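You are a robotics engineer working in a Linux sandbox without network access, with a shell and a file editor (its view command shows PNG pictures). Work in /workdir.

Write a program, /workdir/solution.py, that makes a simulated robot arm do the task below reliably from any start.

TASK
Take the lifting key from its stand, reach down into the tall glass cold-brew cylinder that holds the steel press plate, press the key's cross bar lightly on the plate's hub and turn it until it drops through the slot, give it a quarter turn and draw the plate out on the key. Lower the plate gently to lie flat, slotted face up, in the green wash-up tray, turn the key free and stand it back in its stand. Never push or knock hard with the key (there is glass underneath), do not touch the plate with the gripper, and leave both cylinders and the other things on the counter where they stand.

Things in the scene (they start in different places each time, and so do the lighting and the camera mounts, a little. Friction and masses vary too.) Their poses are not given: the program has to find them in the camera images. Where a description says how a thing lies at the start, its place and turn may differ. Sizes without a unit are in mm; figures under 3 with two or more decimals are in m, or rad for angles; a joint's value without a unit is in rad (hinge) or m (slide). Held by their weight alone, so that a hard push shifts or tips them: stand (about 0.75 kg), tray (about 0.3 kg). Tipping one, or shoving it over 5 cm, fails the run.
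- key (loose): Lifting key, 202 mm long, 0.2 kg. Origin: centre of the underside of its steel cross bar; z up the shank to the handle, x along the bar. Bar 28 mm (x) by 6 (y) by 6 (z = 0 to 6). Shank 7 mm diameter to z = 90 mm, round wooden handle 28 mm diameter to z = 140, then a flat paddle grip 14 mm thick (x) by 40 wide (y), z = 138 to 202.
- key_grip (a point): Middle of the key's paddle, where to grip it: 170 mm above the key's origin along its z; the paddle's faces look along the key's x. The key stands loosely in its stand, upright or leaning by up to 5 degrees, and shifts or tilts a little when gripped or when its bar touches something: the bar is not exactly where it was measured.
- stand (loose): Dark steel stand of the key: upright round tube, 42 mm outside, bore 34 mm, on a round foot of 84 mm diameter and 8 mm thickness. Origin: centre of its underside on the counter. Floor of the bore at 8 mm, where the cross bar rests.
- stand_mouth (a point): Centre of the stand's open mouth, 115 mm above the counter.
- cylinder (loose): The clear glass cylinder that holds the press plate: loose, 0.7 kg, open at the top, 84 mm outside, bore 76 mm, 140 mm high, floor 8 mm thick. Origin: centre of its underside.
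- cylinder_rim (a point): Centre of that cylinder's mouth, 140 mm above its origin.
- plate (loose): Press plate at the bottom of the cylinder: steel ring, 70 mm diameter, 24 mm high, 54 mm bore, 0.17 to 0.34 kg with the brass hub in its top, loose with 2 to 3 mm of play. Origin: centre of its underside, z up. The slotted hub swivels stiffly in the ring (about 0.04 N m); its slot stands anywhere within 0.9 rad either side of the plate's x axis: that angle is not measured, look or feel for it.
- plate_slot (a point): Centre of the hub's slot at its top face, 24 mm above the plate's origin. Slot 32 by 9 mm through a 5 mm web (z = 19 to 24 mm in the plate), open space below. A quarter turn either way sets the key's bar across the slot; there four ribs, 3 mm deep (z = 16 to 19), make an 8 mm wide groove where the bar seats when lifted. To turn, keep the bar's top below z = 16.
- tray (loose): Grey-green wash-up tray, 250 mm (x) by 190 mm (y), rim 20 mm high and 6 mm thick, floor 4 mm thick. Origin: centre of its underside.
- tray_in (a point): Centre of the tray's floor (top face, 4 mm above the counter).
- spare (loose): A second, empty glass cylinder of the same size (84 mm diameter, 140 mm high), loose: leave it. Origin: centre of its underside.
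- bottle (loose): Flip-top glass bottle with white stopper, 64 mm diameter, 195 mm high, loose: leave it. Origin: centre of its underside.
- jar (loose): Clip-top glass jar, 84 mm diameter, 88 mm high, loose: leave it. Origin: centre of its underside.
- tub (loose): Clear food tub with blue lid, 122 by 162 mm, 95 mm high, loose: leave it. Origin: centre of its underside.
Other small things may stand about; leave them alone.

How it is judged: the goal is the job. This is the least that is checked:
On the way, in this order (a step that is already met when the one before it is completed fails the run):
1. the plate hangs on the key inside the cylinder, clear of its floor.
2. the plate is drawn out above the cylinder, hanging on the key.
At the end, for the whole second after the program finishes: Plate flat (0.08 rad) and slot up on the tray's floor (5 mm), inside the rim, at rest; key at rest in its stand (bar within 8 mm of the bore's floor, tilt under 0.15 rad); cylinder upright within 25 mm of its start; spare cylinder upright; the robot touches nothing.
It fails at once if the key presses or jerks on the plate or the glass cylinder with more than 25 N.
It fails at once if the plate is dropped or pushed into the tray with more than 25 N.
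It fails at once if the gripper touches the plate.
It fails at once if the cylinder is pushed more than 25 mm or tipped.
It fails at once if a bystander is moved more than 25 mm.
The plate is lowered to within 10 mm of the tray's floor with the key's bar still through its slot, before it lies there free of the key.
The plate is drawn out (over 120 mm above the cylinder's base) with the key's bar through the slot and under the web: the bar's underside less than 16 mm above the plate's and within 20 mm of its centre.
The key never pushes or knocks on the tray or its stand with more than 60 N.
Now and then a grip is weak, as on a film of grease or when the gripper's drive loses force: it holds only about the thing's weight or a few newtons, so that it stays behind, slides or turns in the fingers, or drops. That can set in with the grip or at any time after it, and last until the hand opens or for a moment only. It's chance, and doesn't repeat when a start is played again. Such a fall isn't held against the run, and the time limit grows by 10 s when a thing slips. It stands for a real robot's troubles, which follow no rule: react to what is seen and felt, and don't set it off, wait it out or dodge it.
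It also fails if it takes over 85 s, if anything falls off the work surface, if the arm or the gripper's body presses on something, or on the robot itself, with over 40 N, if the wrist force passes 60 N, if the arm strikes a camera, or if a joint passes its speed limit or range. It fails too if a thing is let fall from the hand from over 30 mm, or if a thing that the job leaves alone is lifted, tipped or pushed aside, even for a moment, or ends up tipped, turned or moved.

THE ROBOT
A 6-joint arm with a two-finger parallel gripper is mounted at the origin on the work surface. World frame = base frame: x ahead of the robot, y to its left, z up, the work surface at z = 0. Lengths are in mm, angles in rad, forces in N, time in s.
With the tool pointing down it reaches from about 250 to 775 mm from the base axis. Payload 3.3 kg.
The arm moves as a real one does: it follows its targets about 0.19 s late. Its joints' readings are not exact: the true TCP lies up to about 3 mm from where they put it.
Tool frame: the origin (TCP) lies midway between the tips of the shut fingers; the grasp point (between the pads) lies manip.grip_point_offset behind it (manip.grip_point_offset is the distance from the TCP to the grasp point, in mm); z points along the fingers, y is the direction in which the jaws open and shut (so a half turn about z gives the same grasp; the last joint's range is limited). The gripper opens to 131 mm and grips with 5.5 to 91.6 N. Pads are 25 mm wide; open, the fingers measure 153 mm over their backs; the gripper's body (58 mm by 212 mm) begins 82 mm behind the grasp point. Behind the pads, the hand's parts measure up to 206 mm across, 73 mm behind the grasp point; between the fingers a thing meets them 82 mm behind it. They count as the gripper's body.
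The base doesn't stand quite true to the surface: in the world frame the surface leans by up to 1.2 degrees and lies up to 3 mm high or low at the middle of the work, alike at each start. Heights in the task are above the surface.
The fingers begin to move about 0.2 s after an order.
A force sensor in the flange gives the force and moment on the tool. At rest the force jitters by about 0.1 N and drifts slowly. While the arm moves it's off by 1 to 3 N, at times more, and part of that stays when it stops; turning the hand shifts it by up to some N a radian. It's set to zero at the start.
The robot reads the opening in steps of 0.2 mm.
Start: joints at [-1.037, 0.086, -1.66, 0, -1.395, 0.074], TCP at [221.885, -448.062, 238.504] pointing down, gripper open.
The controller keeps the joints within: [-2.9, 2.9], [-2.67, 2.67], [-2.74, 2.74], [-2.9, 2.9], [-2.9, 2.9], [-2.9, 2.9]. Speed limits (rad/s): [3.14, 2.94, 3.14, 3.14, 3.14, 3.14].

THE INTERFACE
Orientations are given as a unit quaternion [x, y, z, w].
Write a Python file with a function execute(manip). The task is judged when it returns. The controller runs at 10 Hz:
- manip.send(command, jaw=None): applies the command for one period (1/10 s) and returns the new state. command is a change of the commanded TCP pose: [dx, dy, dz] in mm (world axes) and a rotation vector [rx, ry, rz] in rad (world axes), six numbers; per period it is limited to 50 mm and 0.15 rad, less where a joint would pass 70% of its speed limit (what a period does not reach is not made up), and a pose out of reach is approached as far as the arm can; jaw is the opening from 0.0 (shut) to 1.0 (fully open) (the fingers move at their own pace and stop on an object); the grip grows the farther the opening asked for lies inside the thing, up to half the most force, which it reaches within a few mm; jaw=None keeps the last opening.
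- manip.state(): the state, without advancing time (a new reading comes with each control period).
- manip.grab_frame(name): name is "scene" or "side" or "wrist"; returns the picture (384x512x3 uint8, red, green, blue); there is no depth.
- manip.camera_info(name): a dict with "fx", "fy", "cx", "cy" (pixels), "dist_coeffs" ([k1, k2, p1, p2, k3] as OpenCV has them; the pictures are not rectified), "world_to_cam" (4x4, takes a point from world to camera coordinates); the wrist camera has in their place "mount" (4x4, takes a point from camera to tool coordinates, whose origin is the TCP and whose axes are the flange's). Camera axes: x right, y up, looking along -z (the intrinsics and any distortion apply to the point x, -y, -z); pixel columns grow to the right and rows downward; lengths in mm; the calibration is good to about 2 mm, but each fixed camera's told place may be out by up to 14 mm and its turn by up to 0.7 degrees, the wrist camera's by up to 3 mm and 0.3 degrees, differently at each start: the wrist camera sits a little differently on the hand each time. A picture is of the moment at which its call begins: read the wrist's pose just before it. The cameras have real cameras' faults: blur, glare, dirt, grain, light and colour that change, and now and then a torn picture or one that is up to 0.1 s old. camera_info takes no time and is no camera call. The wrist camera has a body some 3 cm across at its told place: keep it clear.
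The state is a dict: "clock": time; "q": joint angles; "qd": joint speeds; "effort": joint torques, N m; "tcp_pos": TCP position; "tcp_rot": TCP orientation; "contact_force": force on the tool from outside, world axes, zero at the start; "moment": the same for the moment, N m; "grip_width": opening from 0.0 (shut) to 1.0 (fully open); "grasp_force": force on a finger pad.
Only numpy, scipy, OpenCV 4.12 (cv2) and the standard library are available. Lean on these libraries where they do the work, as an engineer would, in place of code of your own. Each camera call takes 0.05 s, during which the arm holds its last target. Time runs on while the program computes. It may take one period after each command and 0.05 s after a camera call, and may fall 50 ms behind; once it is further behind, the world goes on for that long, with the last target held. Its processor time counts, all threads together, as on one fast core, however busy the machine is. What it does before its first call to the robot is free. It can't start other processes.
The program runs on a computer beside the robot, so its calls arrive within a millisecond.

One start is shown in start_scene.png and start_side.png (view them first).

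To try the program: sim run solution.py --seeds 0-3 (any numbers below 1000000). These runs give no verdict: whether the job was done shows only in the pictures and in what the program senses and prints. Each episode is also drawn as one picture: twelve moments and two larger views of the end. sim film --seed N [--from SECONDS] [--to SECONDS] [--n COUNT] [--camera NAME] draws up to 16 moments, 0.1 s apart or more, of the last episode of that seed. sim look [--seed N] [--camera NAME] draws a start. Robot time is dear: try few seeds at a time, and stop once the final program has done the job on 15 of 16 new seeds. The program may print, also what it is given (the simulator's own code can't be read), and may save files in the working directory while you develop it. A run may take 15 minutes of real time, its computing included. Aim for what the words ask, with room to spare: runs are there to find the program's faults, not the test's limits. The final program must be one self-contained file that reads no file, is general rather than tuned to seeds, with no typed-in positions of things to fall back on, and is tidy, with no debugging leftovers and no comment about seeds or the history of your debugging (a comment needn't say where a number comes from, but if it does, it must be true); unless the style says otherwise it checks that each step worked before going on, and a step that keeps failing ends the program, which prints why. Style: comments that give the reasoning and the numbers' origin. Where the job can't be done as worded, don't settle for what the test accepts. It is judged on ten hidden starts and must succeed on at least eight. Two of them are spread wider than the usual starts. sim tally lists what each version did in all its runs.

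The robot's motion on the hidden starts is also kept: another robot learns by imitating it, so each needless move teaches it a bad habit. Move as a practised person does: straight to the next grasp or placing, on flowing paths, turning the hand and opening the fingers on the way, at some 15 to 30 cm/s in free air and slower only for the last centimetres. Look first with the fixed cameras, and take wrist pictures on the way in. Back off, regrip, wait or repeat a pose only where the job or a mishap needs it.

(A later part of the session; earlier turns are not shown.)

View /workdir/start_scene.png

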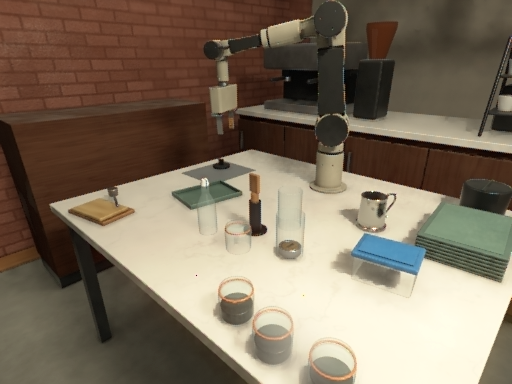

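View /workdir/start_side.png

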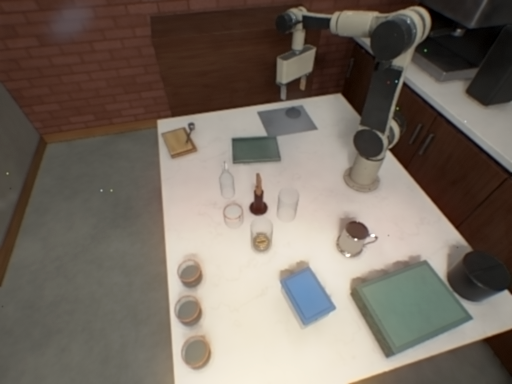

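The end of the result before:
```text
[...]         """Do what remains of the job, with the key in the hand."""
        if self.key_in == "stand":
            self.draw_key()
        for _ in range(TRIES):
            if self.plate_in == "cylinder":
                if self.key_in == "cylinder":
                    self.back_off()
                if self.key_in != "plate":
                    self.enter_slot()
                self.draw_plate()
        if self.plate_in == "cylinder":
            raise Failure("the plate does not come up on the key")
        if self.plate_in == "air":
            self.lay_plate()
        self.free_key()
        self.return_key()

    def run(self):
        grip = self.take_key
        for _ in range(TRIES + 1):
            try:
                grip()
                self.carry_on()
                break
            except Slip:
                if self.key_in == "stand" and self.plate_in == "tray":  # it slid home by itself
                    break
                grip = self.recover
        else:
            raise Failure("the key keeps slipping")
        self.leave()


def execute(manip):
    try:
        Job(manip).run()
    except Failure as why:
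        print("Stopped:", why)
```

```bash
cd /workdir && sed -n 300,440p c_job.py; cat rec.py dev_tail.py dbg.py; sim tally | tail -30
```

```text
        self.close(foot[2])

    def draw_key(self):
        """Lift the key straight out of its stand, until the bar is about to clear the mouth."""
        for _ in self.ticks(10, "lift the key"):
            height = self.cruise_height(0, self.stand)
            self.bar_to(height)
            self.watch_key(bar_shows=self.bar()[2] > MOUTH - 25)
            self.check_grip()
            if self.bar_target() > min(MOUTH + 15, height - 1):
                self.key_in = "air"
                return

    # ------------------------------------------------------------ into the slot

    def follow_hub(self, view, polygons, height, slot_shows=True):
        known, found = self.hub.value, None
        if known is not None:
            found = see_hub(view, height, [*known[:2], height, known[3]], polygons, slot_shows)
        if found is None and self.bar()[2] > RIM:
            found = see_hub(view, height, key=polygons)
        return self.hub.add(found)

    def choose_entry(self):
        """The hand's yaw with the bar along the slot, and the sense in which to turn into it and on:
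        the least turning on the way there that keeps the wrist within its range."""
        here, radial = self.arm.goal[YAW], outward(self.hub.value)

        def cost(option):
            entry, sense = option
            first, last = entry - sense * ASKEW, entry + sense * np.pi / 2
            return abs(first - here) + 10 * max(0, abs(first - radial) - WRIST_RANGE, abs(last - radial) - WRIST_RANGE)

        entries = nearest(self.hub.value[3] + np.pi / 2, here) + np.pi * np.array([-1, 0, 1])
        return min(product(entries, (-1, 1)), key=cost)

    def reach_hub(self, askew, aside):
        """Carry the key to the cylinder and down to just above the hub, the bar turned `askew` from the slot and
        `aside` of it.  Returns the hand's yaw with the bar along the slot, and the lowest that the hub can be."""
        arm, height, entry, seen, waited = self.arm, self.hub_height, None, 0, 0
        guesses = [guess + self.stand[:2] - self.rough for guess in self.plate_guesses]
        for _ in self.ticks(25, "bring the key to the plate"):
            view, polygons = self.watch_key(bar_shows=True)
            seen += self.follow_hub(view, polygons, height, slot_shows=self.bar()[2] > height + 20)
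            hub = self.hub.value
            if hub is None:
                place = guesses[0]
                self.steer_bar(place, within_wrist_range(arm.goal[YAW], place))
            else:
                place = hub[:2]
                if entry is None:
                    entry, self.sense = self.choose_entry()
                entry = nearest(hub[3] + np.pi / 2, entry)
                self.steer_bar(place + aside * direction(entry), entry - self.sense * askew)
            waited = waited + 1 if arm.off(LEVEL) < 5 and seen < 2 else 0
            if waited > 6:  # nothing here: on to the next guess
                guesses = guesses[1:] if hub is None else guesses
                if not guesses or self.key_in == "cylinder":
                    raise Failure("the plate was not found")
                self.hub, entry, waited = Sightings(yaw_index=3), None, 0
                continue
            doubt = self.doubt + (0 if self.hub_felt else SLOPE * norm(place - self.stand[:2]))
            if self.key_in == "cylinder" or (seen > 1 and arm.to_go(LEVEL) < 10):  # the bore leaves the handle 24 mm
                if self.bar()[2] < RIM:
                    self.key_in = "cylinder"
                    self.check_grip()
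                if arm.left([YAW]) > 0.9 or len(self.bars.recent) < 3 and self.bar_target() > height + 40:
                    self.bar_to(height + 35, top=200)  # where the bar shows well against the brass
                else:
                    self.bar_to(height + doubt, top=200, passing=CREEP)
            elif seen > 1 and arm.to_go(LEVEL) < 55:
                self.bar_to(RIM + 15)
            else:
                self.bar_to(self.cruise_height(0, place, self.bar()))
            if self.bar_target() < height + doubt + 1:
                return entry, height - doubt - 4

    def enter_slot(self):
        """Land the bar on the hub, and turn it under a light press until it drops through.  Friction may swing
        the key off the slot meanwhile.  The hub's height being known by then, further tries come down in line."""
        arm = self.arm
        for askew, aside in [(ASKEW, 0), (0, 0), (0, 1.2), (0, -1.2), (ASKEW, 0)]:
            entry, lowest = self.reach_hub(askew, aside)
            self.log("over hub", self.hub.value, "held", held_pose(self.held)[:3, 3], len(self.bars.recent))  # DBG
            landed = self.creep(lowest if askew else self.hub_height - 1, CREEP, feather_below=self.hub_height + 2.5)
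            self.check_grip()
            if landed and askew:
                # Bar and hub are now equally far from the camera, so one picture lines them up exactly.
                self.hub_height, self.hub_felt, last = self.bar()[2], True, self.hub.value
                view, polygons = self.watch_key(bar_shows=False)
                found = see_hub(view, self.hub_height, last, polygons, slot_shows=False)
                self.hub = Sightings(yaw_index=3)
                self.hub.add(found if found is not None and norm((found - last)[:2]) < 4 else last)
                self.log("touch", found, "bar", self.bar(), arm.push - self.free)  # DBG
                self.steer_bar(self.hub.value, entry, at_least=0.7)
            if landed == bool(askew) and self.press_through():
                self.key_in = "plate"
                self.log("through", self.bar())  # DBG
                return
            self.log("NOT IN", self.bar(), arm.push - self.free)  # DBG
            self.back_off()
        raise Failure("the bar does not pass through the slot")

    def press_through(self):
        """Press lightly, through any turn under way, until the bar is 7.5 mm down in the slot: the shank,
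        which is 1 mm thicker and could still catch on the hub, has then entered too.  False if it stalls."""
        arm, touched, level, since = self.arm, self.arm.tcp[2, 3], np.inf, 0.0
        for _ in self.ticks(12, "press the bar through the slot"):
            self.check_grip()
            force, z = arm.push - self.free, self.bar()[2]
            if z < self.hub_height - 7.5 and force < PRESS:
                return True
            if arm.left([YAW]) > 0 or z < level - 0.7:
                level, since = z, arm.time
            if arm.time > since + (0.6 if force > PRESS else 2):
                return False
            if arm.left([YAW]) > 0.25:
                # While the wrist turns, the other joints' friction gives way and they press some 8 N harder.
                arm.hold(touched + 0.7)
            else:
                # The joints stick for a second after any reversal and then jump.  So the target leads the hand
                # by a little at most, which gives 6 mm/s when free, and draws back only from a hard push.
                arm.hold(arm.tcp[2, 3] - (np.clip(1.1 * (PRESS - force), 0, 1.6) if force < 9 else -0.7))

    def back_off(self):
        """Rise to where the bar shows against the brass with the slot in view beside it, and see the bar afresh."""
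        self.bars = Sightings(keep=9)
        self.bar_to(self.hub_height + 40, top=100)
        for _ in self.ticks(4, "back off"):
            self.watch_key(bar_shows=self.bar()[2] > self.hub_height + 20)
            self.check_grip()
            if self.bar()[2] > self.hub_height + 10:
                self.steer_bar(self.hub.value, self.arm.goal[YAW])
            if self.bar()[2] > self.hub_height + 38 and self.arm.left(LEVEL) < 0.35:
                return

    # ------------------------------------------------------------ the plate

    def turn_bar(self, across):
        """Sink the bar below the ribs and turn it about the hub's centre until it lies across the slot, or along it."""
        arm, yaw, slots, free = self.arm, None, [self.hub.value[3]], self.arm.push
import cv2,pickle,time,numpy as np
class Rec:
    def __init__(s,m): s.m=m; s.states=[]; s.frames=[]; s.info={}; s.notes=[]
    def __getattr__(s,a): return getattr(s.m,a)
    def send(s,c,jaw=None):
        st=s.m.send(c,jaw); s.states.append(dict(st,cmd=np.array(c),jaw=jaw)); return st
    def grab_frame(s,n):
        st=s.m.state(); im=s.m.grab_frame(n); s.frames.append((n,st,im)); return im
    def save(s):
        for c in ('scene','side','wrist'): s.info[c]=s.m.camera_info(c)
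        n='d/r%d.pkl'%time.time_ns(); print('REC',n)
        pickle.dump(dict(states=s.states,frames=[(a,b,cv2.imencode('.jpg',c,[cv2.IMWRITE_JPEG_QUALITY,96,cv2.IMWRITE_JPEG_SAMPLING_FACTOR,cv2.IMWRITE_JPEG_SAMPLING_FACTOR_444])[1]) for a,b,c in s.frames],info=s.info,notes=s.notes),open(n,'wb'))

class Grease(Rec):
    """dev only: fakes a weak grip by holding the jaws slightly open and reporting them shut"""
    on=False; due=None
    def fake(s,st):
        return dict(st,grip_width=13.8/131,grasp_force=TRIG[2]) if s.on else st
    def send(s,c,jaw=None):
        st=s.m.state()
        if s.due is not None and st['clock']>s.due: s.on=True; s.due=None; s.t0=st['clock']; print('   GREASE at z',st['tcp_pos'][2].round(1))
        if s.on and (jaw>.15 or st['tcp_pos'][2]>TRIG[3] or st['clock']>s.t0+TRIG[4]): s.on=False
        return s.fake(Rec.send(s,c,16/131 if s.on else jaw))
_execute=execute
def execute(manip):
    import traceback
    np.set_printoptions(suppress=True,linewidth=200)
    m=Grease(manip); m.views=[]; log=Job.log; used=[]
    def hook(job,*a):
        log(job,*a)
        if TRIG and a[0]==TRIG[0]:
            used.append(1)
            if len(used)==TRIG[5]: m.due=m.state()['clock']+TRIG[1]
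    Job.log=hook
    try: _execute(m)
    except Exception: print(traceback.format_exc())
    finally:
        m.notes=[(t,getattr(v,'dbg',[])) for t,v in m.views]; m.save()
import numpy as np,cv2
from scipy.spatial.transform import Rotation
np.set_printoptions(precision=2,suppress=True,linewidth=180)
def tcp(st):
    T=np.eye(4);T[:3,3]=st['tcp_pos']; T[:3,:3]=Rotation.from_quat(st['tcp_rot']).as_matrix(); return T
def draw(img,v,c,h=(45,65),z=4):
    c=np.round(c).astype(int); h=np.array(h); im=cv2.getRectSubPix(img[...,::-1].copy(),tuple(2*h+1),tuple(map(float,c)))
    im=cv2.resize(im,None,fx=z,fy=z,interpolation=cv2.INTER_CUBIC)
    im=np.clip(im*(215/np.percentile(img[:300],70)),0,255).astype(np.uint8)
    for P,G in getattr(v,'dbg',[]):
      for p,g in zip(P,G):
        cv2.circle(im,tuple(((p-c+h+.5)*z).astype(int)),1,(0,255,0) if g else (0,0,255),-1)
    return im
def sheet(ims,n,f='pics/a.png'):
    ims=list(ims)+[np.zeros_like(ims[0])]*(-len(ims)%n)
    cv2.imwrite(f,np.vstack([np.hstack(ims[k:k+n]) for k in range(0,len(ims),n)]))

import pickle
def load(n):
    r=pickle.load(open(f'd/{n}.pkl','rb')); r['frames']=[(a,b,c if c.ndim==3 else cv2.imdecode(c,1)) for a,b,c in r['frames']]; return r
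versions 1-2: 13 runs
version 3, p2.py: 6 runs, on seeds 0,2,4-5,8,10; peak wrist force 1 N, highest fall 0 mm, largest shift of a thing to be left alone 0 mm
version 4, p3.py: 3 runs, on seeds 0,4-5; peak wrist force 14 N, highest fall 0 mm, largest shift of a thing to be left alone 0 mm
version 5, dev.py: 3 runs, on seeds 0,4-5; peak wrist force 8 N, highest fall 0 mm, largest shift of a thing to be left alone 0 mm
version 6, dev.py: 2 runs, on seeds 0,4; peak wrist force 60 N, highest fall 0 mm, largest shift of a thing to be left alone 1 mm
version 7, dev.py: 2 runs, on seeds 0,4; peak wrist force 18 N, highest fall 4 mm, largest shift of a thing to be left alone 0 mm
version 8, p4.py: 1 runs, on seeds 0; peak wrist force 1 N, highest fall 0 mm, largest shift of a thing to be left alone 0 mm
version 9, dev.py: 4 runs, on seeds 2,4-5,8; peak wrist force 10 N, highest fall 4 mm, largest shift of a thing to be left alone 0 mm
version 10, dev.py: 6 runs, on seeds 1,3,6-7,9-10; peak wrist force 13 N, highest fall 4 mm, largest shift of a thing to be left alone 0 mm
version 11, dev.py: 1 runs, on seeds 11; peak wrist force 6 N, highest fall 4 mm, largest shift of a thing to be left alone 0 mm
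version 12, dev.py: 1 runs, on seeds 12; peak wrist force 59 N, highest fall 36 mm, largest shift of a thing to be left alone 27 mm
version 13, dev.py: 1 runs, on seeds 13; peak wrist force 16 N, highest fall 4 mm, largest shift of a thing to be left alone 0 mm
version 14, dev.py: 1 runs, on seeds 14; peak wrist force 5 N, highest fall 3 mm, largest shift of a thing to be left alone 1 mm
The program as it stands hasn't run.
```

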